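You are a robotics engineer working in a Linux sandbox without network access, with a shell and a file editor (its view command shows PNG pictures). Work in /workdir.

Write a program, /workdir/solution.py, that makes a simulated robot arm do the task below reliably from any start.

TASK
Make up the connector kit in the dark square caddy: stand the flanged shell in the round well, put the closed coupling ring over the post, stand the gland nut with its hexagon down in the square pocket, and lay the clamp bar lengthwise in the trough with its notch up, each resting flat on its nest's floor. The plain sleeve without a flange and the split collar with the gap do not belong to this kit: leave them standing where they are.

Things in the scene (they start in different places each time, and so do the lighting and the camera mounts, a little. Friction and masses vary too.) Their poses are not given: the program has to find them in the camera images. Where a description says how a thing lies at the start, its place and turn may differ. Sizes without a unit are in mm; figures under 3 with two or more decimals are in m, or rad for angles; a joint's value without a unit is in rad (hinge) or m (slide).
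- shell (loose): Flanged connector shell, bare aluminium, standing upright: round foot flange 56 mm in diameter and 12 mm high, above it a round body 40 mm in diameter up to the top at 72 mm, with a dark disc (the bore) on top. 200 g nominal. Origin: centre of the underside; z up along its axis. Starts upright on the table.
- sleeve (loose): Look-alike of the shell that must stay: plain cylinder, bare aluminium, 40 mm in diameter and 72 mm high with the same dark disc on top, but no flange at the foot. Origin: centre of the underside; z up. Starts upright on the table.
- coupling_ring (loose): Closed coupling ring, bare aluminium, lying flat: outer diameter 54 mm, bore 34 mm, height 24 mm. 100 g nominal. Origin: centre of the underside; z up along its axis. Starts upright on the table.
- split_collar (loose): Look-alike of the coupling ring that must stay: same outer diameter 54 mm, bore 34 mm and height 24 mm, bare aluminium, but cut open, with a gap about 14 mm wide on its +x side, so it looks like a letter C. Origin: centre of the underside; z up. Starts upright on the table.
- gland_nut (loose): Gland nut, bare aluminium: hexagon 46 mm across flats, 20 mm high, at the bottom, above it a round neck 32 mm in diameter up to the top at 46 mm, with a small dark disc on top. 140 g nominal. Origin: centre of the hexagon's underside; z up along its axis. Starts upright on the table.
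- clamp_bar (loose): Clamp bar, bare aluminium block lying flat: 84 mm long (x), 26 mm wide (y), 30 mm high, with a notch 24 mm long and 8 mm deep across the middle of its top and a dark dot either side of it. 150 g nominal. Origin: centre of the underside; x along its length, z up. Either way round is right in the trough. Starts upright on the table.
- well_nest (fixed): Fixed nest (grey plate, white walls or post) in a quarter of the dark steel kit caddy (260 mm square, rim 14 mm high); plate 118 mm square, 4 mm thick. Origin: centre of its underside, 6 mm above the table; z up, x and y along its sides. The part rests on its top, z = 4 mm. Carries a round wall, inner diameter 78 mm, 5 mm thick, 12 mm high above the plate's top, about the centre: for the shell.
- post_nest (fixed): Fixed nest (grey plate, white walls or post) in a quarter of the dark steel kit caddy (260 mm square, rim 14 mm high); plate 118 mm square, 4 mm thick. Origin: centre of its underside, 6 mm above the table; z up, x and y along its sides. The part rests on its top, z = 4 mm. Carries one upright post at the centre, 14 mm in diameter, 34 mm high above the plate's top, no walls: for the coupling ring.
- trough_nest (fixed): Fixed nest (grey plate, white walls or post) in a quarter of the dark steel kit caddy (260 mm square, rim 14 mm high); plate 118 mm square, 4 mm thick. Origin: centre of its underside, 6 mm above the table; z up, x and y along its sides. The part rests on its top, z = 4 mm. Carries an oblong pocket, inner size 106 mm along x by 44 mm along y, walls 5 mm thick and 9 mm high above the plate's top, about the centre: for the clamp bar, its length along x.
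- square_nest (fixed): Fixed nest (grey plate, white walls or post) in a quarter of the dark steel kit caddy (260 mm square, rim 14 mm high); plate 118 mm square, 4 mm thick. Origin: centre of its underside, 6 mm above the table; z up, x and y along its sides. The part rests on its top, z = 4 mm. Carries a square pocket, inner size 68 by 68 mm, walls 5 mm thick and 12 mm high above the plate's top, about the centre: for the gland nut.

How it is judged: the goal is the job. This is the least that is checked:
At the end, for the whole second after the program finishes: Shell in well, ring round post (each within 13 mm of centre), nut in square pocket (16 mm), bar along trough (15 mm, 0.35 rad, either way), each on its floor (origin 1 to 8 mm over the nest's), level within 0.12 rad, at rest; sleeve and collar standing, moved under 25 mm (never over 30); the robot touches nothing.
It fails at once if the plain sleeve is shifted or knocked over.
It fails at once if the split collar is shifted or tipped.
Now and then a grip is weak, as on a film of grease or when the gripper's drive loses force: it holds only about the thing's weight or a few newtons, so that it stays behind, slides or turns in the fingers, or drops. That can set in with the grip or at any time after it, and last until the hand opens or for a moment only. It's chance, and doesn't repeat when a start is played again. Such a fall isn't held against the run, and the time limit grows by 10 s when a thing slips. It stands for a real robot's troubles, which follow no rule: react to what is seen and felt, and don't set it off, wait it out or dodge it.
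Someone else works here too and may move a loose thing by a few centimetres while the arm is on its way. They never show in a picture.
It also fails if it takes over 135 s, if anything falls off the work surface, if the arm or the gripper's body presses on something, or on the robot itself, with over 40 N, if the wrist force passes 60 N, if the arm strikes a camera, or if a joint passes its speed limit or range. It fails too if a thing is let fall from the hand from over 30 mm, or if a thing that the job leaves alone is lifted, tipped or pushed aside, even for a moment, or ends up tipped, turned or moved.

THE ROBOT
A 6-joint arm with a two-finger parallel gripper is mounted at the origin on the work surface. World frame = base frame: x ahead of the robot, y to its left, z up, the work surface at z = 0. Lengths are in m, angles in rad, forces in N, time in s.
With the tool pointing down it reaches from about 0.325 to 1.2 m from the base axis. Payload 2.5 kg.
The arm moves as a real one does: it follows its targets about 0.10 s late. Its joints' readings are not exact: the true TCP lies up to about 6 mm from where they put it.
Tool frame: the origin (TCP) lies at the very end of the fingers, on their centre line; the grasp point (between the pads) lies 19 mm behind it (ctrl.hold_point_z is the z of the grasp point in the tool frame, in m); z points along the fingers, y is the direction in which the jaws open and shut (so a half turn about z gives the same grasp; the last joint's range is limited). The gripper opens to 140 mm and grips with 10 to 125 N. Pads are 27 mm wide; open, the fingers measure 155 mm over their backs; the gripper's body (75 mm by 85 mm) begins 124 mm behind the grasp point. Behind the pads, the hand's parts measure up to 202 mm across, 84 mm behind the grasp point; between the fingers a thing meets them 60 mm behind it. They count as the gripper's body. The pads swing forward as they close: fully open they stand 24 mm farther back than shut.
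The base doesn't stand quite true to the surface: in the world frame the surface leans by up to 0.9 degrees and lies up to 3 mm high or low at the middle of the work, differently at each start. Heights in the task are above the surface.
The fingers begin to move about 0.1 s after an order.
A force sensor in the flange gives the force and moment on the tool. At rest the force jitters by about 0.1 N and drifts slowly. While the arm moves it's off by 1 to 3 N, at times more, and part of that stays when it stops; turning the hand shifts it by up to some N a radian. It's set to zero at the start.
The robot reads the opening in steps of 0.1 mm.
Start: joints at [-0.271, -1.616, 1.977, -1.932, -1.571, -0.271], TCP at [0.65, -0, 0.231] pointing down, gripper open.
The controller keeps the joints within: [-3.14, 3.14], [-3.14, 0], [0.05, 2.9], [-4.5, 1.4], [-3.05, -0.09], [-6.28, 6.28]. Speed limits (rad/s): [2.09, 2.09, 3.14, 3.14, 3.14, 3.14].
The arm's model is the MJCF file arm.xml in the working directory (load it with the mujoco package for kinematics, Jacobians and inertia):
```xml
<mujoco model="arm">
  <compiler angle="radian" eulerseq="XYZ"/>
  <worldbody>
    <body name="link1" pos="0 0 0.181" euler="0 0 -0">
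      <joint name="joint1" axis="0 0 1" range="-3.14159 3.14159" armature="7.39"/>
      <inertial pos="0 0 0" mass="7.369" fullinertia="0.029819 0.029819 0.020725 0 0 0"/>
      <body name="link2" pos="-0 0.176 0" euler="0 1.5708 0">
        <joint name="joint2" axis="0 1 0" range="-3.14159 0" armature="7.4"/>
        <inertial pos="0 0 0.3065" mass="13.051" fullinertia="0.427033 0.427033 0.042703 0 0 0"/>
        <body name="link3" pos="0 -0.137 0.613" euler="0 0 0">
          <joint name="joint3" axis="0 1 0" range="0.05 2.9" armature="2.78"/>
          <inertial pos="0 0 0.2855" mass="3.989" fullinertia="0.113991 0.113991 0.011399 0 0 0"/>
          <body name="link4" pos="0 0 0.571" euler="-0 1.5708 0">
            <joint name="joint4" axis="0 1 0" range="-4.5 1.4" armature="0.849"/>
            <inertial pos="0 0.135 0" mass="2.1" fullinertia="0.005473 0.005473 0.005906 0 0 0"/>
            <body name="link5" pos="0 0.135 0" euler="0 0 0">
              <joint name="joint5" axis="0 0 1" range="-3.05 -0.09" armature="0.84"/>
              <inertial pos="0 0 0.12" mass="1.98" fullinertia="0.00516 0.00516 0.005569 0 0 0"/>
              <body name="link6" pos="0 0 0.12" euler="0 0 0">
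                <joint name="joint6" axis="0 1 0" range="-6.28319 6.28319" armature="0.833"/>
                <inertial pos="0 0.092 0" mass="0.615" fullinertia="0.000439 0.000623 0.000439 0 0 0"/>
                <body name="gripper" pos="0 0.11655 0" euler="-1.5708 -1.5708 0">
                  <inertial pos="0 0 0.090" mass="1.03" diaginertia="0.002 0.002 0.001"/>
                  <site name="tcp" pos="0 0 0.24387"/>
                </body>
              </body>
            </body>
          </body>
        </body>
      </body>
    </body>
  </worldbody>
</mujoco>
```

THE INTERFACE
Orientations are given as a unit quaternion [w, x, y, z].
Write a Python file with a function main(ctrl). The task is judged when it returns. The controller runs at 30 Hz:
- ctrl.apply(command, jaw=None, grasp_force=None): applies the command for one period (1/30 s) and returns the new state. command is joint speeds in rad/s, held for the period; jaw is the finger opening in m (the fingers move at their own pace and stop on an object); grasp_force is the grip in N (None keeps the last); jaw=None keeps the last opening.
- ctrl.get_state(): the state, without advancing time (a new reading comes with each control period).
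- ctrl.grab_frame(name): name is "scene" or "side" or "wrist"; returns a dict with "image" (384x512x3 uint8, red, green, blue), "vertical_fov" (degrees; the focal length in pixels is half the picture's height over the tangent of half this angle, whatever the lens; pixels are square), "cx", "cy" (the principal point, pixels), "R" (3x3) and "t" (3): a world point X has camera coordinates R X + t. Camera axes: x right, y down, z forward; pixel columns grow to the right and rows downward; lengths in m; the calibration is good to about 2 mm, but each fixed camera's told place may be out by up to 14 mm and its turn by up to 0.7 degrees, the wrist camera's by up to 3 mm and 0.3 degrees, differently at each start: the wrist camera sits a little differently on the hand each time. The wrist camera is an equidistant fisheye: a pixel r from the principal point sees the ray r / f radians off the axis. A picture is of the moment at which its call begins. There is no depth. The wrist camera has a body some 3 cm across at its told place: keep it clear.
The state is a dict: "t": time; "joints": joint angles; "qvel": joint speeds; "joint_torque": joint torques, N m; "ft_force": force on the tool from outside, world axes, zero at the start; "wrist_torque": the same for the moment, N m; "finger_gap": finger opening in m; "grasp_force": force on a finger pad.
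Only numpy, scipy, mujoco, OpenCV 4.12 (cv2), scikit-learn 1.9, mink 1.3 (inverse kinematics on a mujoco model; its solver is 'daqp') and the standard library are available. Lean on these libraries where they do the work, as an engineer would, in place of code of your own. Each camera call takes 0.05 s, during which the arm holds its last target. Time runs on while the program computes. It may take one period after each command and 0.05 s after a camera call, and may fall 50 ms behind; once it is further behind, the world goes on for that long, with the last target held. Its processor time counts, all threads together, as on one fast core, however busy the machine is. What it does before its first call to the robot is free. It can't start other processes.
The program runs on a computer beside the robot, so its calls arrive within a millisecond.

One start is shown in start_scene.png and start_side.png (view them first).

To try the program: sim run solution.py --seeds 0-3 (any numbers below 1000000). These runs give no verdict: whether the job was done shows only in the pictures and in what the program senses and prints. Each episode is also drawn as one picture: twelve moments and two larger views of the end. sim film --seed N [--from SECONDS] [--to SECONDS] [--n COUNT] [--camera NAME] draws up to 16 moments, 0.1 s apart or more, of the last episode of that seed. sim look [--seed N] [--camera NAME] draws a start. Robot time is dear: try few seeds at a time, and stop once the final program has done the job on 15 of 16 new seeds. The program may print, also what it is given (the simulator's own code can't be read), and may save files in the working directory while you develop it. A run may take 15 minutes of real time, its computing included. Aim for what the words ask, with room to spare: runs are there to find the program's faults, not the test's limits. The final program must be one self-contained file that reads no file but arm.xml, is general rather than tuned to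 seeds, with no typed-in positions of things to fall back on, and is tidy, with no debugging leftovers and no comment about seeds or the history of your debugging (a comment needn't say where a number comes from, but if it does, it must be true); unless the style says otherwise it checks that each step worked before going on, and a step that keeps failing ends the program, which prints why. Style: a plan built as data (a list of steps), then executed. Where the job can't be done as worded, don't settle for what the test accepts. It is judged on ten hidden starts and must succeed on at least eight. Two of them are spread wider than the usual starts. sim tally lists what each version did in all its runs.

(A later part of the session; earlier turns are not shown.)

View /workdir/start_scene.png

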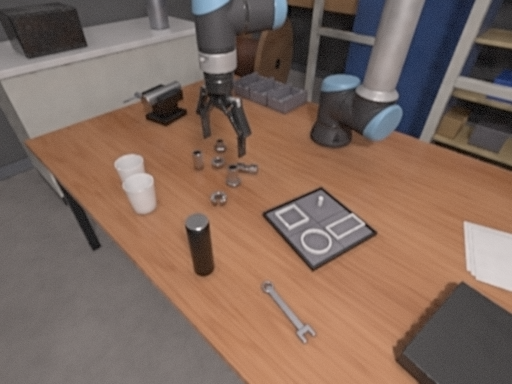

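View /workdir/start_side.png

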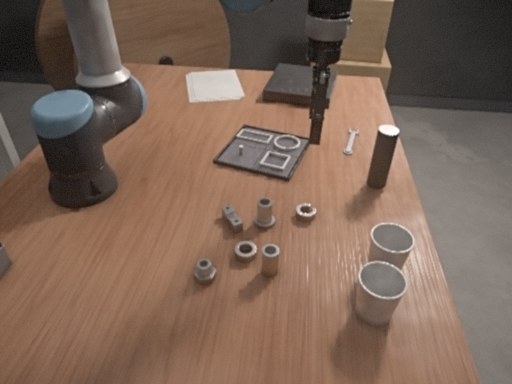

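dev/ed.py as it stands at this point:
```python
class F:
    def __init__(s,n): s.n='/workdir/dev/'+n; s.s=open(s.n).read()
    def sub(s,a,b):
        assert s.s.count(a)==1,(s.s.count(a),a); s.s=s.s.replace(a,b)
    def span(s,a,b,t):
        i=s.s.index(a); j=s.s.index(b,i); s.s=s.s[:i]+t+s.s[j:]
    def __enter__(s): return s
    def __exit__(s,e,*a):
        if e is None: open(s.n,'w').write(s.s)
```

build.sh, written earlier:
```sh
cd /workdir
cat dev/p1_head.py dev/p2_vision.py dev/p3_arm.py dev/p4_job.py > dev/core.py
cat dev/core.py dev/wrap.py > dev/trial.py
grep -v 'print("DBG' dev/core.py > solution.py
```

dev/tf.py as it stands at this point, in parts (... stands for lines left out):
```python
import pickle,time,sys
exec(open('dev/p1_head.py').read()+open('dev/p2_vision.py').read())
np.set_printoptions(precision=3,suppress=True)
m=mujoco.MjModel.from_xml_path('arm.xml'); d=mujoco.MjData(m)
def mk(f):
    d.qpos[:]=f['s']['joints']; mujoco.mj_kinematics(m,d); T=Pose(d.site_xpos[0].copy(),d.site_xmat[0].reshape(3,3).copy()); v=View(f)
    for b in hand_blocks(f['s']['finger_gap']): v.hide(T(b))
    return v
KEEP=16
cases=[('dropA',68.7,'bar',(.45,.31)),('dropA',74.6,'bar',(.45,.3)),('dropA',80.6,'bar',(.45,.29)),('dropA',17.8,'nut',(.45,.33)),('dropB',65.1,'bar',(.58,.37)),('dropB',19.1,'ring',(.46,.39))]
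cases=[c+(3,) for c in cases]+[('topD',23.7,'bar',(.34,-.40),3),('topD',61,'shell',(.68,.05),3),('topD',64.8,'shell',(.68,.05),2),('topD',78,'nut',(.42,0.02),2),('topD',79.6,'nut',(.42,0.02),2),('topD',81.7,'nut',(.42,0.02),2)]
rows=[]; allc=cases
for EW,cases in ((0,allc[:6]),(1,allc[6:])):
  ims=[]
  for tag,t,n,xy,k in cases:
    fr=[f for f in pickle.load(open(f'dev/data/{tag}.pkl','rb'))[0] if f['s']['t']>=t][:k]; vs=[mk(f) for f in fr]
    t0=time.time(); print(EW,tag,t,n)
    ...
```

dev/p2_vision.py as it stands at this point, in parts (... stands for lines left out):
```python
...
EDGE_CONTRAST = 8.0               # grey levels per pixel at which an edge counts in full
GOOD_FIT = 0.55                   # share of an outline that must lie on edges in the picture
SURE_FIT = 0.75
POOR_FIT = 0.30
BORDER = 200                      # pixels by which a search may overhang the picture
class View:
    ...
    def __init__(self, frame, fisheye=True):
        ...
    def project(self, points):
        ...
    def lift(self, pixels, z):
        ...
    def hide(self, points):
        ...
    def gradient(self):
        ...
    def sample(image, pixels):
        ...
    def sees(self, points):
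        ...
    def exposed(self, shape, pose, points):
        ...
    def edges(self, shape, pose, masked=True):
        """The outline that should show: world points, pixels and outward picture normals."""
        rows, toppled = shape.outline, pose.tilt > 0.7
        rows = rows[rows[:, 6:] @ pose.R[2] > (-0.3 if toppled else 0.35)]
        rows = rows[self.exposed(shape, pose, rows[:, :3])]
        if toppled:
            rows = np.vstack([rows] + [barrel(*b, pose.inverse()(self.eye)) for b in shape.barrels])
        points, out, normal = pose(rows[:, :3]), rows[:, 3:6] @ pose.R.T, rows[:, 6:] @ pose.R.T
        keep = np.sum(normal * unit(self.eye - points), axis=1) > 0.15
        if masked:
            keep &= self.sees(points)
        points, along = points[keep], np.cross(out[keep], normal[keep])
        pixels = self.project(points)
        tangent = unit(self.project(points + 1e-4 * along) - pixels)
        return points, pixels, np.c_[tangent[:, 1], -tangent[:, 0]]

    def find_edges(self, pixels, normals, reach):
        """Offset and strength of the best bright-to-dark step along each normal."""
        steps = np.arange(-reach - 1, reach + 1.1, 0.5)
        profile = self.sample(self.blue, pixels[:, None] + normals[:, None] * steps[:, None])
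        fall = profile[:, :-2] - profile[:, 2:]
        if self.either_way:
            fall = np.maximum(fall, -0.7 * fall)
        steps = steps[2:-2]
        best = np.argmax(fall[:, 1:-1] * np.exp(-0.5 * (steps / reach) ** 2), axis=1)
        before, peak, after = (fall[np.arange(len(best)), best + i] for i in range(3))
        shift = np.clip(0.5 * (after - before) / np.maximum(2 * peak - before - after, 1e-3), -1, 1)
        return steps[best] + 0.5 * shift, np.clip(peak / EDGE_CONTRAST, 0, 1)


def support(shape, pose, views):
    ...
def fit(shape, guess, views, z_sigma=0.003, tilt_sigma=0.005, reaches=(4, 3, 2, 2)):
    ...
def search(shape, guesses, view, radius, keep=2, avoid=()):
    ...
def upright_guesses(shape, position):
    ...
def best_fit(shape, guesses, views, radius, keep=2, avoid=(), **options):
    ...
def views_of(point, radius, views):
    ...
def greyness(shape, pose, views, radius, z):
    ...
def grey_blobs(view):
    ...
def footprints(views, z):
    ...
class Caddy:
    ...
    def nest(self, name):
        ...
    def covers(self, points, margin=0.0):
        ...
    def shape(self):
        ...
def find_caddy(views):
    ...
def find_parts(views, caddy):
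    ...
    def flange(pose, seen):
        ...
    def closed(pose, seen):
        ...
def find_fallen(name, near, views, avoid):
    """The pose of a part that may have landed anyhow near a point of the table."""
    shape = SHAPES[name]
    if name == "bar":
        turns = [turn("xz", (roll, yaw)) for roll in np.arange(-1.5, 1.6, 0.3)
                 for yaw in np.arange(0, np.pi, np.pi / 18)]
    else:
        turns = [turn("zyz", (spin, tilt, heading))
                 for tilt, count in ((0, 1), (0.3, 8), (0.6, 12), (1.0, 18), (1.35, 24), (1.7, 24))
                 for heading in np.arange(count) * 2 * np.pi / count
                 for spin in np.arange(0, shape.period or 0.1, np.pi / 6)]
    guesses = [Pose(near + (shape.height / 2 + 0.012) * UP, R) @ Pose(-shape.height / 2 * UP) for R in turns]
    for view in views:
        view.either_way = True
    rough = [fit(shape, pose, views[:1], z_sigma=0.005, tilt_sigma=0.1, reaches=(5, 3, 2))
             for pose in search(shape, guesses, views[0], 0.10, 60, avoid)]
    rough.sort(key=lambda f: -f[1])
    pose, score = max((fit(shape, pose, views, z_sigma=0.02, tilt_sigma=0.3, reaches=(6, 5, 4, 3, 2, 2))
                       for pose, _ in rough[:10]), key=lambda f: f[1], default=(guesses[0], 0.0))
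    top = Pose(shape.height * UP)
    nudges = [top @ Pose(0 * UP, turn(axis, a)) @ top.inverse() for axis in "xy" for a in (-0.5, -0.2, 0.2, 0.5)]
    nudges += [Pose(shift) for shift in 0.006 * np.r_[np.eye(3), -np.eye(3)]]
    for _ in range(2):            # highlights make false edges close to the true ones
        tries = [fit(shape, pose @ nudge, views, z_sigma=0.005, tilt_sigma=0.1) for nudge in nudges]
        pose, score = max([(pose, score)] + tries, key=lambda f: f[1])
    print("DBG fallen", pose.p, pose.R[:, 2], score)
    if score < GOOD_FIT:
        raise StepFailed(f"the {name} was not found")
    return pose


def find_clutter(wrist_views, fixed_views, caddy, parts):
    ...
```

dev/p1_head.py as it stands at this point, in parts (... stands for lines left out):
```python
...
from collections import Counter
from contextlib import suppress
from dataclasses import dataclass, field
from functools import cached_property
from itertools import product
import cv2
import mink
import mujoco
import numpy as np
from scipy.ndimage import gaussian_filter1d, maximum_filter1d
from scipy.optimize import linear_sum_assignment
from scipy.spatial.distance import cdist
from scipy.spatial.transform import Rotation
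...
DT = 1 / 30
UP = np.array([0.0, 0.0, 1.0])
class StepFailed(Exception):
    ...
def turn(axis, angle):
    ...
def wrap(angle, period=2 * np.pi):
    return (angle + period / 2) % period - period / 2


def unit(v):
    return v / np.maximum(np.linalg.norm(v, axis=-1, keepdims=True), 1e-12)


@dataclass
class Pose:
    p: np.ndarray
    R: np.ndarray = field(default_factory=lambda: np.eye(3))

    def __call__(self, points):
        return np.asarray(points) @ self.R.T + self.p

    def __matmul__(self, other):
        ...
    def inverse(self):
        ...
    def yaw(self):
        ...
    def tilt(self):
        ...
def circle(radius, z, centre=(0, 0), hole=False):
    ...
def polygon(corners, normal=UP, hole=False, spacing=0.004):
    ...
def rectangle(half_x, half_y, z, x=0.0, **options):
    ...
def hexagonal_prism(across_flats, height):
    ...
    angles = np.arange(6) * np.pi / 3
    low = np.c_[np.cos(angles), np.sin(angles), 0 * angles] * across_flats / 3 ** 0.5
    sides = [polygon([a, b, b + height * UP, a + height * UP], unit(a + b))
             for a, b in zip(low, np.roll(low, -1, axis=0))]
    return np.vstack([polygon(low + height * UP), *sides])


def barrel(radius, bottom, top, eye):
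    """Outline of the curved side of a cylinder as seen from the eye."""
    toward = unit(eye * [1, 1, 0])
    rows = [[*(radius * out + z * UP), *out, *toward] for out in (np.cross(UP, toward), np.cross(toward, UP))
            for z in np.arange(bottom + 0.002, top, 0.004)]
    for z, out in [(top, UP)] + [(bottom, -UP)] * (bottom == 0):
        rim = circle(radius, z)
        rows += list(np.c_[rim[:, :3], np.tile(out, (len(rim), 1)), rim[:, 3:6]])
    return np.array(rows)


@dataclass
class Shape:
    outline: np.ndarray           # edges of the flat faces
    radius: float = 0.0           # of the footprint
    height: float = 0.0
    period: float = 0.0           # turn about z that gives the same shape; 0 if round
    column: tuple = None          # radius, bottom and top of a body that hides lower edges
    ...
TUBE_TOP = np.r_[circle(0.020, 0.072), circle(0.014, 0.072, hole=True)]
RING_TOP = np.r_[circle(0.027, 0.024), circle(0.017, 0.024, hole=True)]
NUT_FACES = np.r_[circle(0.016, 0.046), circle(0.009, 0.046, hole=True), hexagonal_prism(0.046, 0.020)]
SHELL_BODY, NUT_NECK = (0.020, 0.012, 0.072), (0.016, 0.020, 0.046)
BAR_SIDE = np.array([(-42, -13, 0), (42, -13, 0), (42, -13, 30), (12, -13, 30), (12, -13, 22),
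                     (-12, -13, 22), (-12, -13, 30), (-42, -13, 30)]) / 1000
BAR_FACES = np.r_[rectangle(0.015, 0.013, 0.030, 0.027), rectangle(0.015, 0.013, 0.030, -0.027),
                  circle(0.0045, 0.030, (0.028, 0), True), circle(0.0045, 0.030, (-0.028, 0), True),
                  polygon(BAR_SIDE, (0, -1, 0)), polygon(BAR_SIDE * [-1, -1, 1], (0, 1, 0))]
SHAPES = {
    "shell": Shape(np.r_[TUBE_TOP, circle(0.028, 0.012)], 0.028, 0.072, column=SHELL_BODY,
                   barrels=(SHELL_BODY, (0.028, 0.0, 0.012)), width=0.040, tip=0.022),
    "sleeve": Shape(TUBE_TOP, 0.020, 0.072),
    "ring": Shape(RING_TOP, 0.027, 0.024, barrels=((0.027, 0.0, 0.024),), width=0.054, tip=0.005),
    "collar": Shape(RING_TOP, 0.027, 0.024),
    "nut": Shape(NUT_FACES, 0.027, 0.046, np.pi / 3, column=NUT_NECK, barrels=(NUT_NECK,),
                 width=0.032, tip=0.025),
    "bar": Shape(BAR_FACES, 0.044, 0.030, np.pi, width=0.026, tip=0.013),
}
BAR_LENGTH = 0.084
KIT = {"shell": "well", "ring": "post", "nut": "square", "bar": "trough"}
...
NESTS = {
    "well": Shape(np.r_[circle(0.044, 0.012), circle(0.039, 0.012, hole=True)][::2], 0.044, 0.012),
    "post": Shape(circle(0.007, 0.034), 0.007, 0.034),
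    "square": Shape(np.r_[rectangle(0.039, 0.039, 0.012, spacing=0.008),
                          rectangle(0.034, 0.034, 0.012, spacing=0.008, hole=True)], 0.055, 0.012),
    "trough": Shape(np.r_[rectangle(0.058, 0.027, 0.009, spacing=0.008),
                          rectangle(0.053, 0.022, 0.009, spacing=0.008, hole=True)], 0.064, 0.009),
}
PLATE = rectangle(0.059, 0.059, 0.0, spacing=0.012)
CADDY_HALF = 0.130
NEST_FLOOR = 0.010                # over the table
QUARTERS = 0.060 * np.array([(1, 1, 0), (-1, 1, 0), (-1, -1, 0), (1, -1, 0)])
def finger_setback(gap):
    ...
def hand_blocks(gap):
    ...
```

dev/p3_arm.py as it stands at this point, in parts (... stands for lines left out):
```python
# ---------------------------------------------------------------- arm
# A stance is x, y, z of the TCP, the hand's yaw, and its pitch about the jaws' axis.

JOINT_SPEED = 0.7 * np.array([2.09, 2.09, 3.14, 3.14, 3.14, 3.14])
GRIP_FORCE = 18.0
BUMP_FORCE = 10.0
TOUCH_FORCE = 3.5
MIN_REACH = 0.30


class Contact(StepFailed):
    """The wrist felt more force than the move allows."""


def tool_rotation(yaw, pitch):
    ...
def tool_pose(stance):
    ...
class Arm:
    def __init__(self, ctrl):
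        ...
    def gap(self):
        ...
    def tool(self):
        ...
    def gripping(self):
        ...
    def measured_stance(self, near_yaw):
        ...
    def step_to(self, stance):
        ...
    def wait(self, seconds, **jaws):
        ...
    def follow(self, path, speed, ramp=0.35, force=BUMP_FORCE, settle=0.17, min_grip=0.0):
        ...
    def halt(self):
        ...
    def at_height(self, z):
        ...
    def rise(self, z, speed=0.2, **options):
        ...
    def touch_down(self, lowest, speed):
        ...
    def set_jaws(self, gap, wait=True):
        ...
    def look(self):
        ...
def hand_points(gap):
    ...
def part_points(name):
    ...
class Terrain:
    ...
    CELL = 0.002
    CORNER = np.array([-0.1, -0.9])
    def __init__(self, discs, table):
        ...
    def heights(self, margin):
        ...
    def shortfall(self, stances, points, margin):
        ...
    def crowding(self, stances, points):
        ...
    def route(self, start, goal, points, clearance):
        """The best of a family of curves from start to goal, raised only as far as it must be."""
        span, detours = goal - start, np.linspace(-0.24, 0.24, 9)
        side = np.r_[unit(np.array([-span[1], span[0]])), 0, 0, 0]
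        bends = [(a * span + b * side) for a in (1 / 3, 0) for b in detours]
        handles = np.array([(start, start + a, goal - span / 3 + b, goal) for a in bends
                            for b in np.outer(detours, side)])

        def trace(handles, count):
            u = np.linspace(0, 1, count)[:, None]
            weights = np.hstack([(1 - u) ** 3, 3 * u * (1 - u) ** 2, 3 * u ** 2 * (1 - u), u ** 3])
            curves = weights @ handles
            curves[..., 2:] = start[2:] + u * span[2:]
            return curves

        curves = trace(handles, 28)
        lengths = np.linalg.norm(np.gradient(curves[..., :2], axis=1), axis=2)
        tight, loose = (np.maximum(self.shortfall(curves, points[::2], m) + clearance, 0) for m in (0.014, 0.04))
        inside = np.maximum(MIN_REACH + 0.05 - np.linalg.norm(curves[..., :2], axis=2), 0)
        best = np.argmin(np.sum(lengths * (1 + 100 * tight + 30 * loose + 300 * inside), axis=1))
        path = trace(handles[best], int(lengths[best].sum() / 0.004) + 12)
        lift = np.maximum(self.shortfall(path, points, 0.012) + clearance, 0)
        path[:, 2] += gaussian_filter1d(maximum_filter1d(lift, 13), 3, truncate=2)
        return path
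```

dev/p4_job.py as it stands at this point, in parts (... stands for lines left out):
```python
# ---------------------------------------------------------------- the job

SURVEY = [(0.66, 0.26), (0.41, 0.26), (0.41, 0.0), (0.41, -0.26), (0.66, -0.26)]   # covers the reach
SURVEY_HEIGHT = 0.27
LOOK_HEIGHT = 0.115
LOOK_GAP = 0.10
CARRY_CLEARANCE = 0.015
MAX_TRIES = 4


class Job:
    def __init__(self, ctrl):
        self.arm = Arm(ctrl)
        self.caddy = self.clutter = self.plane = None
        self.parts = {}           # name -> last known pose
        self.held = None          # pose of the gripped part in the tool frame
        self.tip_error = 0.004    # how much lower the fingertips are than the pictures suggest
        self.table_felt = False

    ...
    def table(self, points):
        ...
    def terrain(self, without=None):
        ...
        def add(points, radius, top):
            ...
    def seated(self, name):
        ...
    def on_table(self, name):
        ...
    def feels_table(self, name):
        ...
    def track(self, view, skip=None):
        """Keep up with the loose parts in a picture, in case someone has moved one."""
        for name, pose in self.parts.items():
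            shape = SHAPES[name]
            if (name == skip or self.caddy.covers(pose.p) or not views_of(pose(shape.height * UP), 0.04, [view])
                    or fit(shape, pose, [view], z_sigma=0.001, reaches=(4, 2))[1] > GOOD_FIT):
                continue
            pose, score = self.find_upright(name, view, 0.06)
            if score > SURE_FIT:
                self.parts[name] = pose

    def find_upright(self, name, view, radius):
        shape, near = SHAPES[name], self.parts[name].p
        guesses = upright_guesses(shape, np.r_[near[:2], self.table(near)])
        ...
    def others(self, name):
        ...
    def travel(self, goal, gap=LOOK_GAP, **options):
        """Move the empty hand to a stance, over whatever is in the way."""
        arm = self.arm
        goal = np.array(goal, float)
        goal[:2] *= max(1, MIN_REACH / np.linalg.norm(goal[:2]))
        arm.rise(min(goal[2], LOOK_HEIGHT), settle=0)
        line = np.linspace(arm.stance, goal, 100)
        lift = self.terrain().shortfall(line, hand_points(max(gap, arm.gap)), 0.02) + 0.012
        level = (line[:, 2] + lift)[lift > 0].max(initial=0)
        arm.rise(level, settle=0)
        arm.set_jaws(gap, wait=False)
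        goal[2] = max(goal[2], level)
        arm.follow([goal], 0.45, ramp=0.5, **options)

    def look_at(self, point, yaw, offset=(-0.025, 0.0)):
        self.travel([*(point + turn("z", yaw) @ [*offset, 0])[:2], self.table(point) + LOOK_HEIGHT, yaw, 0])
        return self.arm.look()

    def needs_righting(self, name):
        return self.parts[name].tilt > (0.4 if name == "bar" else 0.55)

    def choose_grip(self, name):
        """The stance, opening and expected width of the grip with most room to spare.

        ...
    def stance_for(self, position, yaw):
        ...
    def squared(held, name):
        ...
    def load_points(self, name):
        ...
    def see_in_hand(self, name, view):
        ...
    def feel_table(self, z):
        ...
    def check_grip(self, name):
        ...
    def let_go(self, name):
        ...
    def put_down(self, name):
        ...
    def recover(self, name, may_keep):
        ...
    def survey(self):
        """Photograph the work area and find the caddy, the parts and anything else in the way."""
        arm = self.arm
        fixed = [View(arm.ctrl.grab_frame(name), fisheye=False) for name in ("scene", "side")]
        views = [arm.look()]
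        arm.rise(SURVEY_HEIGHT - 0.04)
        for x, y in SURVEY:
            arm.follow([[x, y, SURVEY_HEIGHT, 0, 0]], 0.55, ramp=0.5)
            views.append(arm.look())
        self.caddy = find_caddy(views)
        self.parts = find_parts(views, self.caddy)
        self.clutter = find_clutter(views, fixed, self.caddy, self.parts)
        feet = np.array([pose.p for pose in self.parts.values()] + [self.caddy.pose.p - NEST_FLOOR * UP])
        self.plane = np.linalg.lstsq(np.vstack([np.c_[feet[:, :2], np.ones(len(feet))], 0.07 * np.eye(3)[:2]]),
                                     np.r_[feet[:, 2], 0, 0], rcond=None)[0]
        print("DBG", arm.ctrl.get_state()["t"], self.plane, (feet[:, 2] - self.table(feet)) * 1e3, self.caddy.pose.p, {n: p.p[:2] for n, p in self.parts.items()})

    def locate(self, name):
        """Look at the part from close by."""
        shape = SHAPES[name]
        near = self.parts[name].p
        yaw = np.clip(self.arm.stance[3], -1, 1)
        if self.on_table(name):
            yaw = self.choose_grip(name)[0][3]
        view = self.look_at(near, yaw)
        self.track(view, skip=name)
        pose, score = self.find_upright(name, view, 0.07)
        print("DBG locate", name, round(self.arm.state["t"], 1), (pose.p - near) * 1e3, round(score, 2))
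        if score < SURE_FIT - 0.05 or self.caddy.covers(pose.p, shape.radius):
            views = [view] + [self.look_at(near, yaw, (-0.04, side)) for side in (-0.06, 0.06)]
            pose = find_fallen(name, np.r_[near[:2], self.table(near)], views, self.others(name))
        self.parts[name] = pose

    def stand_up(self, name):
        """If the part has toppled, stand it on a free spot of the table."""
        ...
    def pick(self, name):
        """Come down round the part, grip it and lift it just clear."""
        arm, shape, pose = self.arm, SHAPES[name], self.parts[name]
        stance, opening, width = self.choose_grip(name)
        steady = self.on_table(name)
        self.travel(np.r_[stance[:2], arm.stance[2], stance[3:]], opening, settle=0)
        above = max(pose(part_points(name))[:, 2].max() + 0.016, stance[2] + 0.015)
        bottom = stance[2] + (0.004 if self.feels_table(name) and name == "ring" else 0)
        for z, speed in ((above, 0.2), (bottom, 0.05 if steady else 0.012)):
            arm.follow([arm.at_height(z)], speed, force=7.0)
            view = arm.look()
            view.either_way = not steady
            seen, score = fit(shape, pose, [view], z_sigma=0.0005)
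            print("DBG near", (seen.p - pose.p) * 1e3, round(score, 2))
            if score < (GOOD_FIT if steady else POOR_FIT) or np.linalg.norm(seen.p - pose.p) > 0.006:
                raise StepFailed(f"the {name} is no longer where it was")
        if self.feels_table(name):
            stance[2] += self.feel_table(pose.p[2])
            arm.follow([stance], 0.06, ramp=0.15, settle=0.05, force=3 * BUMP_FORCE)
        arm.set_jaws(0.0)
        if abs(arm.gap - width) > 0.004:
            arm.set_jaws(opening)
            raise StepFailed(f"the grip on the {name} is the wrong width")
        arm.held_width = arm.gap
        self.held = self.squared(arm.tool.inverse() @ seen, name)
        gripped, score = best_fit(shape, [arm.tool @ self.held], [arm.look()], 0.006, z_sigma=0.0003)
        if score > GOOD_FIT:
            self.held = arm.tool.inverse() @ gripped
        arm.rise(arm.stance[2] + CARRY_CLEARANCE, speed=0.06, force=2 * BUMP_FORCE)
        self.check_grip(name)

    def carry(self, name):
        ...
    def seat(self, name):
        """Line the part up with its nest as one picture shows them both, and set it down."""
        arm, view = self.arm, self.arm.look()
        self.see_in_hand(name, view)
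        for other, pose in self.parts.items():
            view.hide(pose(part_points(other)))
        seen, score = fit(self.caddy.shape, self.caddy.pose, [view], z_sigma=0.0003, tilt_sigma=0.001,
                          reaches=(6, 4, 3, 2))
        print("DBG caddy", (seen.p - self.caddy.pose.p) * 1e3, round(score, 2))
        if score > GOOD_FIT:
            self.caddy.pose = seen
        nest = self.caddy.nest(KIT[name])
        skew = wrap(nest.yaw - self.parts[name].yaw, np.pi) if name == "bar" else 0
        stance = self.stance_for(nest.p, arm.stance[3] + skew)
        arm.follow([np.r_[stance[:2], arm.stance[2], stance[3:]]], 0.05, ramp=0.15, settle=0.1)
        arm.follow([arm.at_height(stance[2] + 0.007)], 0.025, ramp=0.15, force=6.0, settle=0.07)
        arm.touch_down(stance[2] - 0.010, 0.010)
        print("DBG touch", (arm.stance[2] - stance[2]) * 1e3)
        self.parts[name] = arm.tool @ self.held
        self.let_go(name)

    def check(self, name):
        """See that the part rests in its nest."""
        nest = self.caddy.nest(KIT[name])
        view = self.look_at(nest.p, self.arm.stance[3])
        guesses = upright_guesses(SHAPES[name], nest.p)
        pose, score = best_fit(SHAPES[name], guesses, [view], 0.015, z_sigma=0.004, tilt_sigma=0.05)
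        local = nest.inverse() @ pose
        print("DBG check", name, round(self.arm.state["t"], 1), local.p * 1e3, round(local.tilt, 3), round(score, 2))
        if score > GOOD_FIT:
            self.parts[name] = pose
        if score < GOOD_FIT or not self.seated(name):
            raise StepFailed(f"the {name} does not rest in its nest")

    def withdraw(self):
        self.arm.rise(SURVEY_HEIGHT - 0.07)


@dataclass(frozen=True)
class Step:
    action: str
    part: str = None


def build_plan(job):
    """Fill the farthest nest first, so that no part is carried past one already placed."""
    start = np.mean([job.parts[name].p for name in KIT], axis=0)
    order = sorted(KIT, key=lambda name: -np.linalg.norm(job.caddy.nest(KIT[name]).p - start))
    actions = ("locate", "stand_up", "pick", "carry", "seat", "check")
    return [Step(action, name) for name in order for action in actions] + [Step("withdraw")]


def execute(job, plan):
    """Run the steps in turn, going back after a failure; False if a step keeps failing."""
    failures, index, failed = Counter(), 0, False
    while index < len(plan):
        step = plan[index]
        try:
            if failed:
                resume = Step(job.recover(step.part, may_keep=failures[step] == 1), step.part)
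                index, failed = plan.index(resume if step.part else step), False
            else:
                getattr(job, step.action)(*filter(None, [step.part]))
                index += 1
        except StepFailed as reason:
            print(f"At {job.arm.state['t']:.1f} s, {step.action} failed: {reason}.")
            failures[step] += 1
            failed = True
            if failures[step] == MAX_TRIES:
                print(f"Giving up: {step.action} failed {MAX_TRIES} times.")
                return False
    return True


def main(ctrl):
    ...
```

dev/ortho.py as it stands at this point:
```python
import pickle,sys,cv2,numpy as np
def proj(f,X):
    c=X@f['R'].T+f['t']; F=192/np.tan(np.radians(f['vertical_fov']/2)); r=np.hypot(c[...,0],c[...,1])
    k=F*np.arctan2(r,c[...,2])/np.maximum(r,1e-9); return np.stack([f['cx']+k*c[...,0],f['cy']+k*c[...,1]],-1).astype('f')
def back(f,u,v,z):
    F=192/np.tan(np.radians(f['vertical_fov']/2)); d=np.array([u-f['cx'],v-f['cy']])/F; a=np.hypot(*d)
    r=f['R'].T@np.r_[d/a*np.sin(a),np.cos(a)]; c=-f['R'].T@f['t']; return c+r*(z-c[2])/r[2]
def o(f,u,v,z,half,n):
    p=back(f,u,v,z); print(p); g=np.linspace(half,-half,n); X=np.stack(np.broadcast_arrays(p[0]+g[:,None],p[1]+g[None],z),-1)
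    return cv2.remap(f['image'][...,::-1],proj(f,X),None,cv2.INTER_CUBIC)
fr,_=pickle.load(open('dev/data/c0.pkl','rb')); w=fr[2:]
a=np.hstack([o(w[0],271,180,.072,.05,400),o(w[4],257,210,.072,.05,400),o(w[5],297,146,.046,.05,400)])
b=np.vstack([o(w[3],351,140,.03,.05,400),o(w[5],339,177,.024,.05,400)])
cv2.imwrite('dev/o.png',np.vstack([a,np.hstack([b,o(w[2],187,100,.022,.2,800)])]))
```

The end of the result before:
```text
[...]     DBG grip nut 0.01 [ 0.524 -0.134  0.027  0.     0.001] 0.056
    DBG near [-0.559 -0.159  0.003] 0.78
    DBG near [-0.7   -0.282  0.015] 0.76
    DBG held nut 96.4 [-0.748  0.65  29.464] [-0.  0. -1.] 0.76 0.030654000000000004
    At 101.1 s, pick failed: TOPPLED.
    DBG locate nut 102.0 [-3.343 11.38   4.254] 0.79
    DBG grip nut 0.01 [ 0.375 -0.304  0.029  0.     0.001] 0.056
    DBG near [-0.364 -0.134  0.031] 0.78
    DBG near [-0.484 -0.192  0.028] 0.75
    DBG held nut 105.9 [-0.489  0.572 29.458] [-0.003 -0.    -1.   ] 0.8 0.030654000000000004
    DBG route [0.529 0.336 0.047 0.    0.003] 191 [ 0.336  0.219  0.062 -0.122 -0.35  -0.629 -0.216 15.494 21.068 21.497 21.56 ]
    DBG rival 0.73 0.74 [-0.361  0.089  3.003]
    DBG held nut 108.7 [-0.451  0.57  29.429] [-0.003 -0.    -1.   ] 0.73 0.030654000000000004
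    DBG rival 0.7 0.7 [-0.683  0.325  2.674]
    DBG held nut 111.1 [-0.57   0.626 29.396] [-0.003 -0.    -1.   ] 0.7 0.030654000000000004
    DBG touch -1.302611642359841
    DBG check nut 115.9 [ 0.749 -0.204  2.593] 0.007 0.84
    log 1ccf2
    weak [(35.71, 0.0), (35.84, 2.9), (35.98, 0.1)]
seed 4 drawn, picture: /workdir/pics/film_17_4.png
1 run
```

```bash
cd /workdir; cp dev/data/1ccf2.pkl dev/data/topE.pkl; cd dev; python - <<'EOF'
from ed import F
with F('p2_vision.py') as f:
    f.span("        if self.either_way:","        before, peak, after",'''        if self.either_way:
            fall = np.maximum(fall, -0.7 * fall)
        steps, merit = steps[2:-2], fall[:, 1:-1]
        if self.either_way:       # prefer the nearest clear edge to the strongest
            merit = np.minimum(merit, EDGE_CONTRAST) * (merit >= np.maximum(fall[:, :-2], fall[:, 2:]))
        best = np.argmax(merit * np.exp(-0.5 * (steps / reach) ** 2), axis=1)
''')
with F('tf.py') as f:
    f.sub("('topD',78,'nut',(.42,0.02),2)","('topE',18.2,'shell',(.48,0.02),3)")
    f.sub("('topD',81.7,'nut',(.42,0.02),2)","('topE',22.2,'shell',(.48,0.02),3)")
    f.sub("rows=[];","GOOD_FIT=0.3;rows=[];")
EOF
cd ..; OMP_NUM_THREADS=1 python dev/tf.py
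```

View /workdir/dev/f.png

```text
0 dropA 68.7 bar
DBG fallen [0.447 0.275 0.025] [0.107 0.732 0.673] 0.8164763304647175
2.089658260345459
0 dropA 74.6 bar
DBG fallen [0.447 0.275 0.028] [0.109 0.757 0.644] 0.818544505764048
2.214370012283325
0 dropA 80.6 bar
DBG fallen [0.447 0.274 0.027] [0.111 0.812 0.574] 0.7923237852405491
2.0780961513519287
0 dropA 17.8 nut
DBG fallen [0.45  0.311 0.021] [0.02  0.236 0.972] 0.7805405512433911
1.963196039199829
0 dropB 65.1 bar
DBG fallen [0.573 0.346 0.021] [-0.089 -0.448  0.89 ] 0.8296570093231795
1.967125654220581
0 dropB 19.1 ring
DBG fallen [0.453 0.356 0.013] [-0.057 -0.026  0.998] 0.888078717133662
1.21352219581604
1 topD 23.7 bar
DBG fallen [ 0.332 -0.387  0.017] [0.649 0.746 0.152] 0.9774829633976312
1.967848777770996
1 topD 61 shell
DBG fallen [0.677 0.015 0.038] [ 0.992 -0.094 -0.082] 0.49972967446195327
2.1842727661132812
1 topD 64.8 shell
DBG fallen [0.735 0.028 0.014] [-0.03  -0.999  0.03 ] 0.479415831506883
1.628394603729248
Traceback (most recent call last):
  File "/workdir/dev/tf.py", line 22, in <module>
    for u in vs[0].edges(SHAPES[n],p)[1]: q=((u-c)*2+128).astype(int); im[q[1],q[0]]=(0,0,255)
                                                                       ~~^^^^^^^^^^^
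IndexError: index 257 is out of bounds for axis 1 with size 256
```

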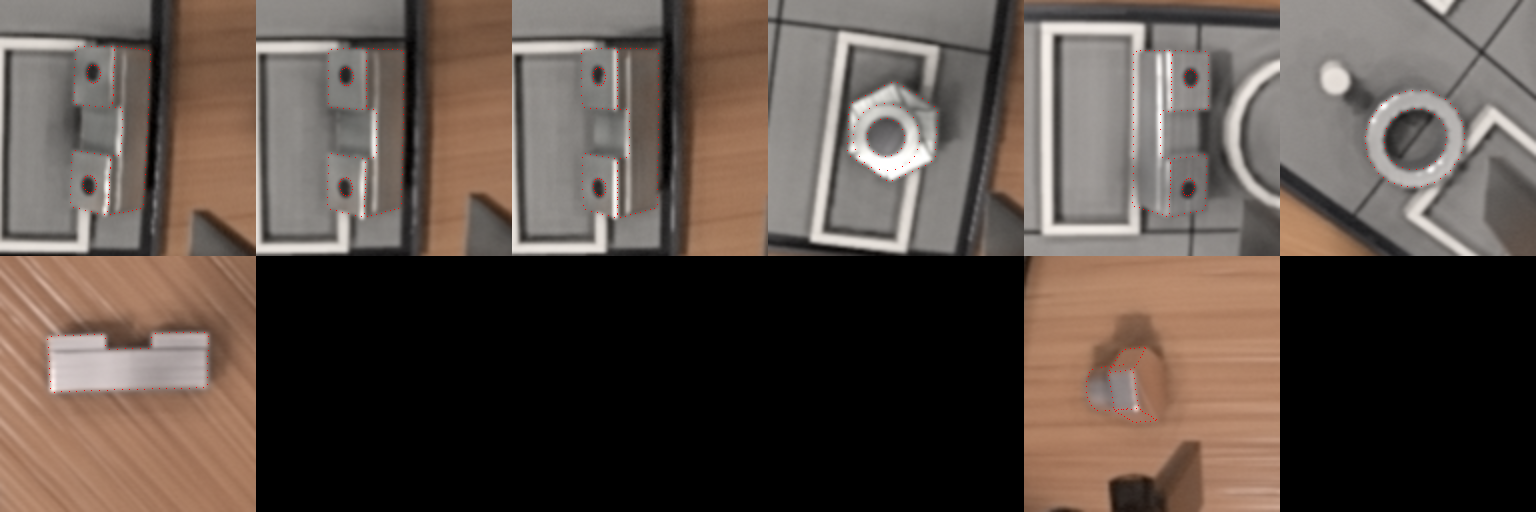

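```bash
cd /workdir/dev; python - <<'EOF'
from ed import F
with F('p2_vision.py') as f:
    f.span("        steps, merit =","        before, peak, after",'''        steps = steps[2:-2]
        best = np.argmax(fall[:, 1:-1] * np.exp(-0.5 * (steps / reach) ** 2), axis=1)
''')
    f.sub("barrel(*b, pose.inverse()(self.eye))","barrel(*b, pose.inverse()(self.eye), pose.R[2])")
with F('p1_head.py') as f:
    f.span("def barrel","@dataclass\nclass Shape",'''def barrel(radius, bottom, top, eye, up):
    """Outline of a lying cylinder seen from the eye: its flanks and the band that mirrors the ceiling."""
    toward = unit(eye * [1, 1, 0])
    middle = unit(toward + unit(up * [1, 1, 0]))
    rows = []
    for side in (-1, 1):
        flank, across = side * np.cross(UP, toward), side * np.cross(UP, middle)
        for radial, out, normal in ((flank, flank, toward), (0.87 * middle + 0.5 * across, across, middle)):
            rows += [[*(radius * radial + z * UP), *out, *normal] for z in np.arange(bottom + 0.003, top, 0.005)]
    for z, out in [(top, UP)] + [(bottom, -UP)] * (bottom == 0):
        rows += [[*row[:3], *out, *row[3:6]] for row in circle(radius, z) if row[3:6] @ middle > 0.6]
    return np.array(rows)


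''')
with F('tf.py') as f: f.sub("astype(int);","astype(int).clip(0,255);")
EOF
cd ..; OMP_NUM_THREADS=1 python dev/tf.py | tail -18
```

View /workdir/dev/f.png

```text
1 topD 23.7 bar
DBG fallen [ 0.332 -0.387  0.017] [0.648 0.746 0.155] 0.9758024933260352
2.0622692108154297
1 topD 61 shell
DBG fallen [0.678 0.023 0.031] [ 0.993 -0.013 -0.114] 0.6665183211830547
2.41502046585083
1 topD 64.8 shell
DBG fallen [0.678 0.023 0.03 ] [ 0.994 -0.01  -0.109] 0.6581364676084758
2.226104974746704
1 topE 18.2 shell
DBG fallen [0.483 0.023 0.03 ] [ 0.995  0.003 -0.103] 0.5978398407372832
2.6864230632781982
1 topD 79.6 nut
DBG fallen [0.405 0.04  0.032] [-0.139  0.957 -0.254] 0.6718470589733674
1.6381752490997314
1 topE 22.2 shell
DBG fallen [0.483 0.023 0.03 ] [ 0.995 -0.    -0.105] 0.6125735298228521
2.5678975582122803
```

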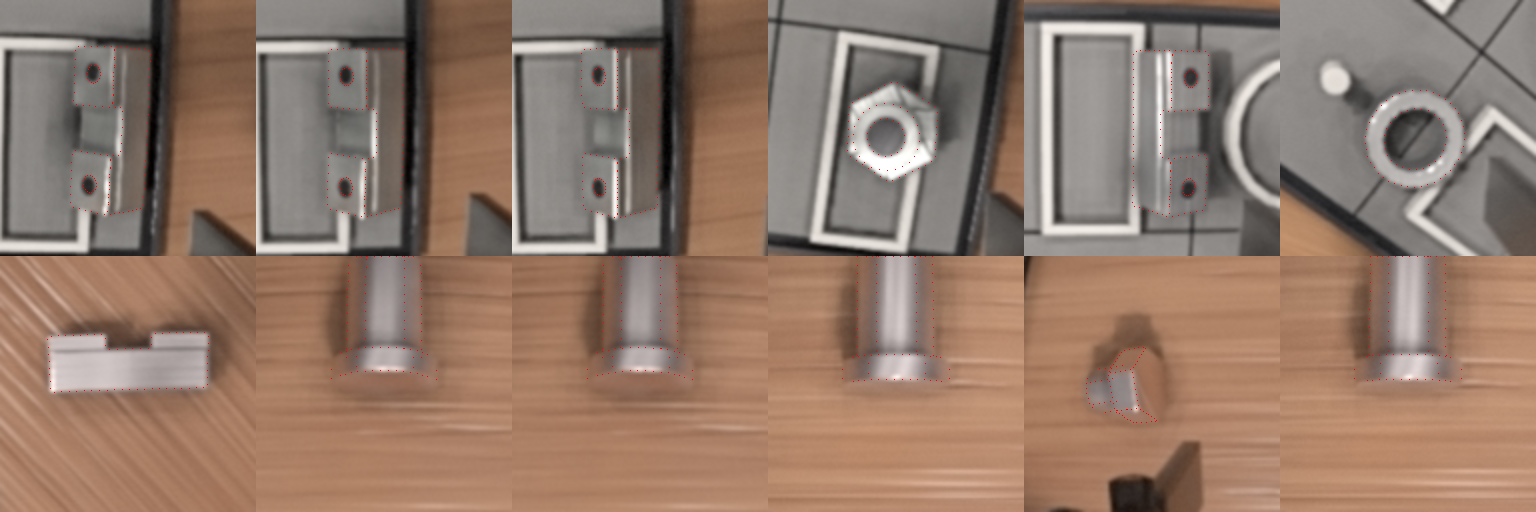

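```bash
cd /workdir/dev; python - <<'EOF'
from ed import F
with F('p2_vision.py') as f:
    f.sub('''    if score < GOOD_FIT:
        raise StepFailed(f"the {name} was not found")''','''    if score < (0.5 if pose.tilt > 1 else GOOD_FIT):   # a lying part mirrors the table
        raise StepFailed(f"the {name} was not found")''')
with F('p3_arm.py') as f:
    f.sub("MIN_REACH = 0.30","MIN_REACH = 0.325"); f.sub("MIN_REACH + 0.05","MIN_REACH + 0.03")
with F('p4_job.py') as f:
    f.span("SURVEY =","SURVEY_HEIGHT",'''SURVEY = [(0.66, 0.26), (0.51, 0.20), (0.37, 0.28), (0.37, 0.0),       # camera stops that
          (0.36, -0.28), (0.50, -0.36), (0.51, -0.12), (0.66, -0.26)]  # cover the work area
''')
    f.sub("        self.held = None          #","        self.done = set()         # parts seen resting in their nests\n        self.held = None          #")
    f.sub("        goal[:2] *= max(1, MIN_REACH / np.linalg.norm(goal[:2]))\n","")
    f.span("    def look_at","    def needs_righting",'''    def look_at(self, point, yaw, offset=(-0.025, 0.0), height=LOOK_HEIGHT):
        """A picture from over a point, the hand held back so that the fingers don't hide it."""
        xy = (point + turn("z", yaw) @ [*offset, 0])[:2]
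        goal = np.r_[xy * max(1, MIN_REACH / np.linalg.norm(xy)), self.table(point) + height, yaw, 0]
        if not np.allclose(goal, self.arm.stance, atol=0.001):
            self.travel(goal)
        return self.arm.look()

''')
    f.sub('''        self.parts[name] = pose

    def stand_up''','''        self.parts[name] = pose
        if self.seated(name):
            self.done.add(name)

    def stand_up''')
    f.span("        gripped, score = best_fit(shape, [arm.tool","    def carry",'''        if steady:
            gripped, score = best_fit(shape, [arm.tool @ self.held], [arm.look()], 0.006, z_sigma=0.0003)
            if score > GOOD_FIT:
                self.held = arm.tool.inverse() @ gripped
        arm.rise(arm.stance[2] + CARRY_CLEARANCE, speed=0.06, force=2 * BUMP_FORCE)
        if steady:
            self.check_grip(name)
        elif not self.needs_righting(name):
            self.see_in_hand(name, arm.look())

''')
    f.sub("arm.touch_down(stance[2] - 0.010, 0.010)","arm.touch_down(stance[2] - 0.010, 0.008)")
    f.span("    def check(self","@dataclass(frozen",'''    def check(self, name):
        """See from close by that the part rests in its nest."""
        self.confirm(name, self.look_at(self.caddy.nest(KIT[name]).p, self.arm.stance[3]))

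    def inspect(self, name):
        """See from above the whole caddy, with the hand well clear, that it still does."""
        self.confirm(name, self.look_at(self.caddy.pose.p, 0.0, (-0.07, 0.0), 0.17))

    def confirm(self, name, view):
        shape, nest = SHAPES[name], self.caddy.nest(KIT[name])
        self.done.discard(name)
        pose, score = best_fit(shape, upright_guesses(shape, nest.p), [view], 0.015, z_sigma=0.002, tilt_sigma=0.03)
        local = nest.inverse() @ pose
        print("DBG check", name, round(self.arm.state["t"], 1), local.p * 1e3, round(local.tilt, 3), round(score, 2))
        if score > GOOD_FIT:
            self.parts[name] = pose
        if score < GOOD_FIT or not self.seated(name):
            raise StepFailed(f"the {name} does not rest in its nest")
        self.done.add(name)


''')
    f.sub('''    return [Step(action, name) for name in order for action in actions] + [Step("withdraw")]''','''    return ([Step(action, name) for name in order for action in actions]
            + [Step("inspect", name) for name in order])''')
    f.sub('''            else:
                getattr(job, step.action)(*filter(None, [step.part]))
                index += 1
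''','''                continue
            if step.part not in job.done or step.action == "inspect":
                getattr(job, step.action)(*filter(None, [step.part]))
            index += 1
''')
EOF
cd ..; sh dev/build.sh; cat > dev/cov.py <<'EOF'
exec(open('dev/core.py').read())
import pickle
fr=pickle.load(open('dev/data/c0.pkl','rb'))[0][2]; vs=[]
for p in [fr['tcp'][0]]+[np.r_[s,SURVEY_HEIGHT] for s in SURVEY]:
    f=dict(fr); f['t']=fr['t']-fr['R']@(p-fr['tcp'][0]); v=View(f)
    for b in hand_blocks(.14): v.hide(Pose(p,fr['tcp'][1])(b))
    vs.append(v)
for x in np.arange(.84,.24,-.03): print('%.2f'%x,''.join(str(min(len(views_of(np.r_[x,y,z],.035,vs)) for z in(.024,.072))) for y in np.arange(.6,-.66,-.02)))
EOF
python dev/cov.py; sed -i 's/^TOPPLE=.*/TOPPLE=["shell"]/' dev/top.py; sim run dev/top.py --seeds 6 > dev/out.txt; grep -v -E "DBG (marks|caddy)" dev/out.txt | cut -c1-170;  sim run dev/drop.py --seeds 8-11 > dev/out.txt; grep -v -E "DBG (near|route|marks|rival|held|caddy|grip)" dev/out.txt | cut -c1-170
```

```text
0.84 111111111122222222222333333333333333333222222222221111111111111
0.81 111111111122232222222333333333333333333223322222221111111221111
0.78 222111111122233333322333344443333333444333222222221122222211111
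0.75 222222222222223333333444444445555555444333222333332222222211222
0.72 222222222233334444444555556666666666666555444444443333333322222
0.69 222222222233334444444555556666666666666555444444443333333322222
0.66 222222233333334444444655556666666666777555444444444443333322222
0.63 322222212333445444445555446555777666555544445555553322223322333
0.60 322222223433345444445577557666666655565655444444554323333322222
0.57 222222223444455555566677666777777777665776555555555433333322222
0.54 222222224444434455566677656666777777665565555555554433333322222
0.51 222222224444334444666676556666667766665555445555544433333322222
0.48 222222234423233444556565565444455666665444433343344433322221222
0.45 222211223232233345554454455444445444443344423333333322212221111
0.42 221111223222333345444444455444334444443333333333333322211112111
0.39 211112222222333344343344555443333334443333332233333322211111111
0.36 111122222123333433232333443433333333342223222222333322111111111
0.33 110111112112334322221223223222223322211211111122222210000111111
0.30 000111112122332221221232222211111111111011111111111110000000000
0.27 001111122122222221222232221111111111100111111111111001000000000
seed 6: ran (57.32 s, 3.52 s of it while the program computed)
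  peaks (forces smoothed over 0.04 s; joint_speed as a share of its limit): {'wrist_N': 7.53, 'joint_speed': 0.63}
  printed:
    DBG 10.8417 [0.005 0.006 0.004] [ 0.481  0.73   0.126  0.088 -1.092 -0.548  0.215] [0.459 0.222 0.018] {'nut': array([ 0.561, -0.005]), 'bar': array([ 0.535, -0.268])
    DBG grip shell 0.31 [ 0.615 -0.276  0.027  0.     0.   ] 0.064
    DBG locate shell 12.1 [-0.56  -0.461 -0.165] 0.9
    DBG grip shell 0.32 [ 0.614 -0.277  0.027  0.     0.   ] 0.064
    DBG near [-0.181  0.092 -0.224] 0.94
    DBG near [-0.452 -0.184 -0.292] 0.94
    DBG held shell 16.5 [-0.519  1.423 25.413] [-0.     0.001 -1.   ] 0.97 0.0393
    At 21.2 s, pick failed: TOPPLED.
    DBG locate shell 22.1 [ 53.138 -18.159   4.335] 0.23
    DBG fallen [ 0.437 -0.401  0.037] [ 0.992  0.008 -0.127] 0.7033969475281884
    DBG grip shell 2.16 [ 0.467 -0.401  0.017  0.     0.849] 0.064
    DBG near [ 2.475  2.086 -0.514] 0.68
    DBG near [ 2.784  1.969 -0.65 ] 0.77
    DBG grip shell 0.0 [ 0.467 -0.401  0.029  0.     0.   ] 0.064
    DBG locate shell 41.0 [ 2.876 -0.087 -3.096] 0.93
    DBG grip shell 0.02 [ 0.47  -0.401  0.025  0.    -0.   ] 0.064
    DBG near [-0.348  0.084 -0.044] 0.95
    DBG near [-0.718 -0.128  0.134] 0.96
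    DBG held shell 45.5 [-0.539  1.601 24.766] [-0.005  0.    -1.   ] 0.96 0.0393
    DBG route [0.515 0.159 0.046 0.    0.005] 169 [ 0.083  0.214  0.417  0.687  1.004  1.359  1.743  2.152  6.79  24.77  25.073]
    DBG held shell 48.4 [-0.543  1.555 24.797] [-0.005  0.001 -1.   ] 0.94 0.0393
    DBG held shell 50.0 [-0.526  1.476 24.778] [-0.006  0.001 -1.   ] 0.88 0.0393
    DBG touch -1.8119654777403182
    DBG check shell 55.0 [ 0.972 -0.323 -1.64 ] 0.01 0.92
    DBG check shell 56.0 [ 1.223  0.043 -0.37 ] 0.011 0.89
    log dcabe
    weak []
seed 6 drawn, picture: /workdir/pics/film_18_6.png
1 run
seed 8: ran (44.81 s, 6.89 s of it while the program computed)
  peaks (forces smoothed over 0.04 s; joint_speed as a share of its limit): {'wrist_N': 18.73, 'joint_speed': 0.63}; upsets: ['shell was moved 16 mm at 13.6 s']
  printed:
    DBG 11.0 [ 0.004 -0.005 -0.   ] [-0.403  0.042  0.397  0.18   1.371 -1.294 -0.292] [0.539 0.305 0.01 ] {'nut': array([ 0.432, -0.132]), 'bar': array([ 0.413, -0.248])
    DBG locate bar 12.4 [0.957 1.783 0.019] 0.81
    DBG tip 1.6742768131429637
    INJECT bar 25.25 0.046
    At 25.7 s, carry failed: the hand met something.
    At 26.0 s, carry failed: the hand met something.
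    DBG locate bar 28.0 [ 28.701 -51.134  -0.004] 0.46
    DBG fallen [0.582 0.366 0.025] [-0.173  0.984  0.04 ] 0.9370728917687073
    At 30.0 s, stand_up failed: there is no room for the fingers round the bar.
    DBG locate bar 32.1 [ 32.661 -59.752 -24.249] 0.47
    DBG fallen [0.582 0.366 0.026] [-0.174  0.984 -0.022] 0.9243201241619499
    At 34.2 s, stand_up failed: there is no room for the fingers round the bar.
    DBG locate bar 36.3 [ 32.003 -59.023 -25.21 ] 0.48
    DBG fallen [0.582 0.366 0.026] [-0.172  0.985 -0.001] 0.9269517036273824
    At 38.3 s, stand_up failed: there is no room for the fingers round the bar.
    DBG locate bar 40.4 [ 57.297 -28.888 -25.003] 0.46
    DBG fallen [0.581 0.366 0.026] [-0.171  0.985  0.004] 0.9176461784130767
    At 42.5 s, stand_up failed: there is no room for the fingers round the bar.
    Giving up: stand_up failed 4 times.
    log bb199
    weak [(18.9, 3.3), (19.03, 1.8), (25.52, 6.3), (25.78, 6.8), (25.92, 0.3), (26.05, 1.7), (26.18, 0.1)]
seed 9: ran (100.69 s, 5.09 s of it while the program computed)
  peaks (forces smoothed over 0.04 s; joint_speed as a share of its limit): {'wrist_N': 33.36, 'joint_speed': 0.63}; upsets: ['shell was moved 22 mm at 11.7 s']
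  printed:
    DBG 10.9 [-0.005 -0.007  0.005] [ 0.047  0.166  0.632 -0.142 -0.558 -0.496  0.35 ] [0.512 0.284 0.011] {'nut': array([ 0.533, -0.02 ]), 'bar': array([ 0.508, -0.306])
    DBG locate shell 12.4 [-19.997 -11.303   0.103] 0.8
    INJECT shell 20.23 0.113
    At 20.8 s, carry failed: the hand met something.
    DBG touch -2.060723372647316
    DBG check shell 28.5 [ 0.516  0.855 -0.916] 0.009 0.79
    DBG locate bar 30.9 [ 1.281 -0.112 -0.09 ] 0.9
    DBG tip 0.22658803981453296
    INJECT bar 42.98 0.167
    At 43.6 s, carry failed: the part slipped out of the fingers.
    DBG locate bar 45.6 [-45.1   -22.587  -0.002] 0.52
    DBG fallen [0.454 0.2   0.022] [0.167 0.086 0.982] 0.8318158830724484
    DBG touch 2.8083530293320362
    DBG check bar 61.8 [0.076 0.809 2.414] 0.014 0.85
    DBG locate ring 63.5 [-0.646 -0.242  0.422] 0.89
    INJECT ring 68.88 0.185
    At 69.2 s, carry failed: the grip went weak.
    DBG locate ring 72.1 [ 1.417 -0.296  3.602] 0.9
    DBG touch -1.9452869633072716
    DBG check ring 85.1 [ 1.324  0.489 -2.322] 0.015 0.87
    DBG locate nut 86.5 [-0.399 -0.326 -0.028] 0.82
    DBG touch 0.2977544137017299
    DBG check nut 98.2 [1.003 0.21  0.856] 0.01 0.72
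    DBG check shell 99.2 [ 1.215  1.676 -1.154] 0.01 0.87
    DBG check bar 99.2 [-0.503  0.989  1.855] 0.018 0.9
    DBG check ring 99.3 [ 0.917  0.687 -2.01 ] 0.018 0.92
    DBG check nut 99.3 [1.046 1.257 0.189] 0.025 0.8
    The kit is made up.
    log c4cc5
    weak [(37.57, 0.0), (37.7, 2.7), (37.83, 0.0)]
seed 10: ran (137.92 s, 5.85 s of it while the program computed)
  peaks (forces smoothed over 0.04 s; joint_speed as a share of its limit): {'wrist_N': 14.08, 'joint_speed': 0.63}
  printed:
    DBG 10.6 [0.003 0.008 0.001] [ 1.128 -0.461  0.446  0.367 -0.48  -1.096  0.097] [0.499 0.312 0.015] {'nut': array([ 0.454, -0.38 ]), 'bar': array([ 0.674, -0.083]), '
    DBG locate shell 12.3 [-0.568 -0.359 -0.41 ] 0.86
    At 16.7 s, pick failed: the shell slipped in the fingers.
    DBG locate shell 19.4 [0.315 0.567 3.652] 0.86
    At 23.9 s, pick failed: the shell slipped in the fingers.
    DBG locate shell 27.1 [0.206 0.252 6.793] 0.86
    INJECT shell 33.67 0.134
    At 34.4 s, carry failed: the hand met something.
    DBG touch 3.222155665622423
    DBG check shell 41.7 [ 0.144 -1.788 -2.692] 0.073 0.59
    DBG locate bar 43.7 [ 0.104 -0.357  0.537] 0.9
    DBG tip 2.083611462493894
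    INJECT bar 55.37 0.026
    At 56.0 s, carry failed: the part slipped out of the fingers.
    DBG locate bar 57.9 [ 7.715 -4.743  0.09 ] 0.73
    DBG fallen [0.577 0.348 0.018] [0.052 0.129 0.99 ] 0.8445948386371193
    DBG touch 2.405616311375411
    DBG check bar 73.0 [ 0.719 -0.489  1.228] 0.011 0.91
    DBG locate ring 75.3 [-0.369 -1.267  1.076] 0.97
    INJECT ring 81.69 0.135
    At 82.0 s, carry failed: the grip went weak.
    DBG locate ring 85.5 [  1.887   5.656 -22.77 ] 0.87
    DBG touch -2.1874882727698703
    DBG check ring 98.7 [ 1.351 -0.347 -2.731] 0.009 0.89
    DBG locate nut 101.0 [-0.067 -5.23  -1.13 ] 0.8
    DBG touch -2.589149235555324
    DBG check nut 114.7 [1.949 0.184 0.245] 0.008 0.81
    DBG check shell 116.3 [ 3.968  1.979 -1.557] 0.052 0.53
    At 116.3 s, inspect failed: the shell does not rest in its nest.
    DBG locate shell 117.3 [-6.418 -0.658 -9.395] 0.57
    DBG fallen [0.472 0.382 0.025] [-0.31   0.006  0.951] 0.9103959007677597
    DBG touch -0.581132347632865
    DBG check shell 135.4 [ 0.735  0.595 -2.503] 0.006 0.91
    DBG check shell 136.3 [ 0.869  0.478 -2.216] 0.008 0.93
    DBG check bar 136.4 [0.366 0.008 0.951] 0.027 0.92
    DBG check ring 136.4 [ 1.887 -0.332 -2.156] 0.027 0.93
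    DBG check nut 136.5 [1.973 0.242 0.248] 0.009 0.89
    The kit is made up.
    log 9c459
    weak [(23.71, 14.3), (23.94, 13.7), (24.07, 13.9), (24.21, 14.2), (24.34, 14.5), (24.48, 14.8), (50.01, 0.8), (50.14, 2.2), (83.0, 0.0), (83.13, 2.5), (83.27, 0.1)]
seed 11: ran (108.87 s, 5.14 s of it while the program computed)
  peaks (forces smoothed over 0.04 s; joint_speed as a share of its limit): {'wrist_N': 14.47, 'joint_speed': 0.64}
  printed:
    DBG 10.9167 [ 0.01  -0.011 -0.008] [-0.901 -0.038 -0.137  0.284 -1.155  2.079 -0.132] [0.594 0.125 0.006] {'nut': array([ 0.398, -0.14 ]), 'bar': array([ 0.378, -0.43
    DBG locate nut 12.5 [0.    0.1   0.913] 0.8
    INJECT nut 20.06 0.077
    At 20.7 s, carry failed: the part slipped out of the fingers.
    DBG locate nut 22.5 [-70.585 -10.845   0.013] 0.61
    DBG fallen [0.601 0.151 0.015] [-0.258  0.079  0.963] 0.8704251004826605
    DBG touch 6.469916119475533
    DBG check nut 37.8 [-2.169  2.284  1.756] 0.008 0.85
    DBG locate shell 40.3 [-0.573  1.751 -0.33 ] 0.88
    INJECT shell 48.86 0.113
    At 49.5 s, carry failed: the hand met something.
    DBG touch 1.4895063577735415
    DBG check shell 56.8 [-2.753  0.029 -0.41 ] 0.004 0.88
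    DBG locate ring 58.6 [-0.156 -0.307 -2.136] 0.9
    DBG tip 3.7316965705112106
    INJECT ring 67.58 0.124
    At 68.2 s, carry failed: the part slipped out of the fingers.
    DBG locate ring 70.1 [-26.359 -34.697  -0.058] 0.91
    At 74.0 s, pick failed: the ring is no longer where it was.
    DBG locate ring 76.5 [2.026 6.159 0.117] 0.93
    DBG touch -0.4971661351963197
    DBG check ring 88.7 [-0.011  0.127 -1.868] 0.01 0.94
    DBG locate bar 92.7 [ 1.385 -2.024  0.097] 0.93
    DBG touch 2.5387674642429294
    DBG check bar 106.0 [0.578 0.254 2.721] 0.035 0.92
    DBG check nut 107.3 [-3.867  2.998  0.523] 0.039 0.9
    DBG check shell 107.4 [-4.332 -0.11  -1.006] 0.008 0.92
    DBG check ring 107.4 [-1.445  0.036 -1.751] 0.038 0.97
    DBG check bar 107.5 [0.239 0.839 2.386] 0.038 0.95
    The kit is made up.
    log c9924
    weak [(49.09, 0.7), (64.19, 0.5), (64.33, 3.2), (64.46, 0.3)]
seed 8 drawn, picture: /workdir/pics/film_22_8.png
seed 9 drawn, picture: /workdir/pics/film_22_9.png
seed 10 drawn, picture: /workdir/pics/film_22_10.png
seed 11 drawn, picture: /workdir/pics/film_22_11.png
4 run
```

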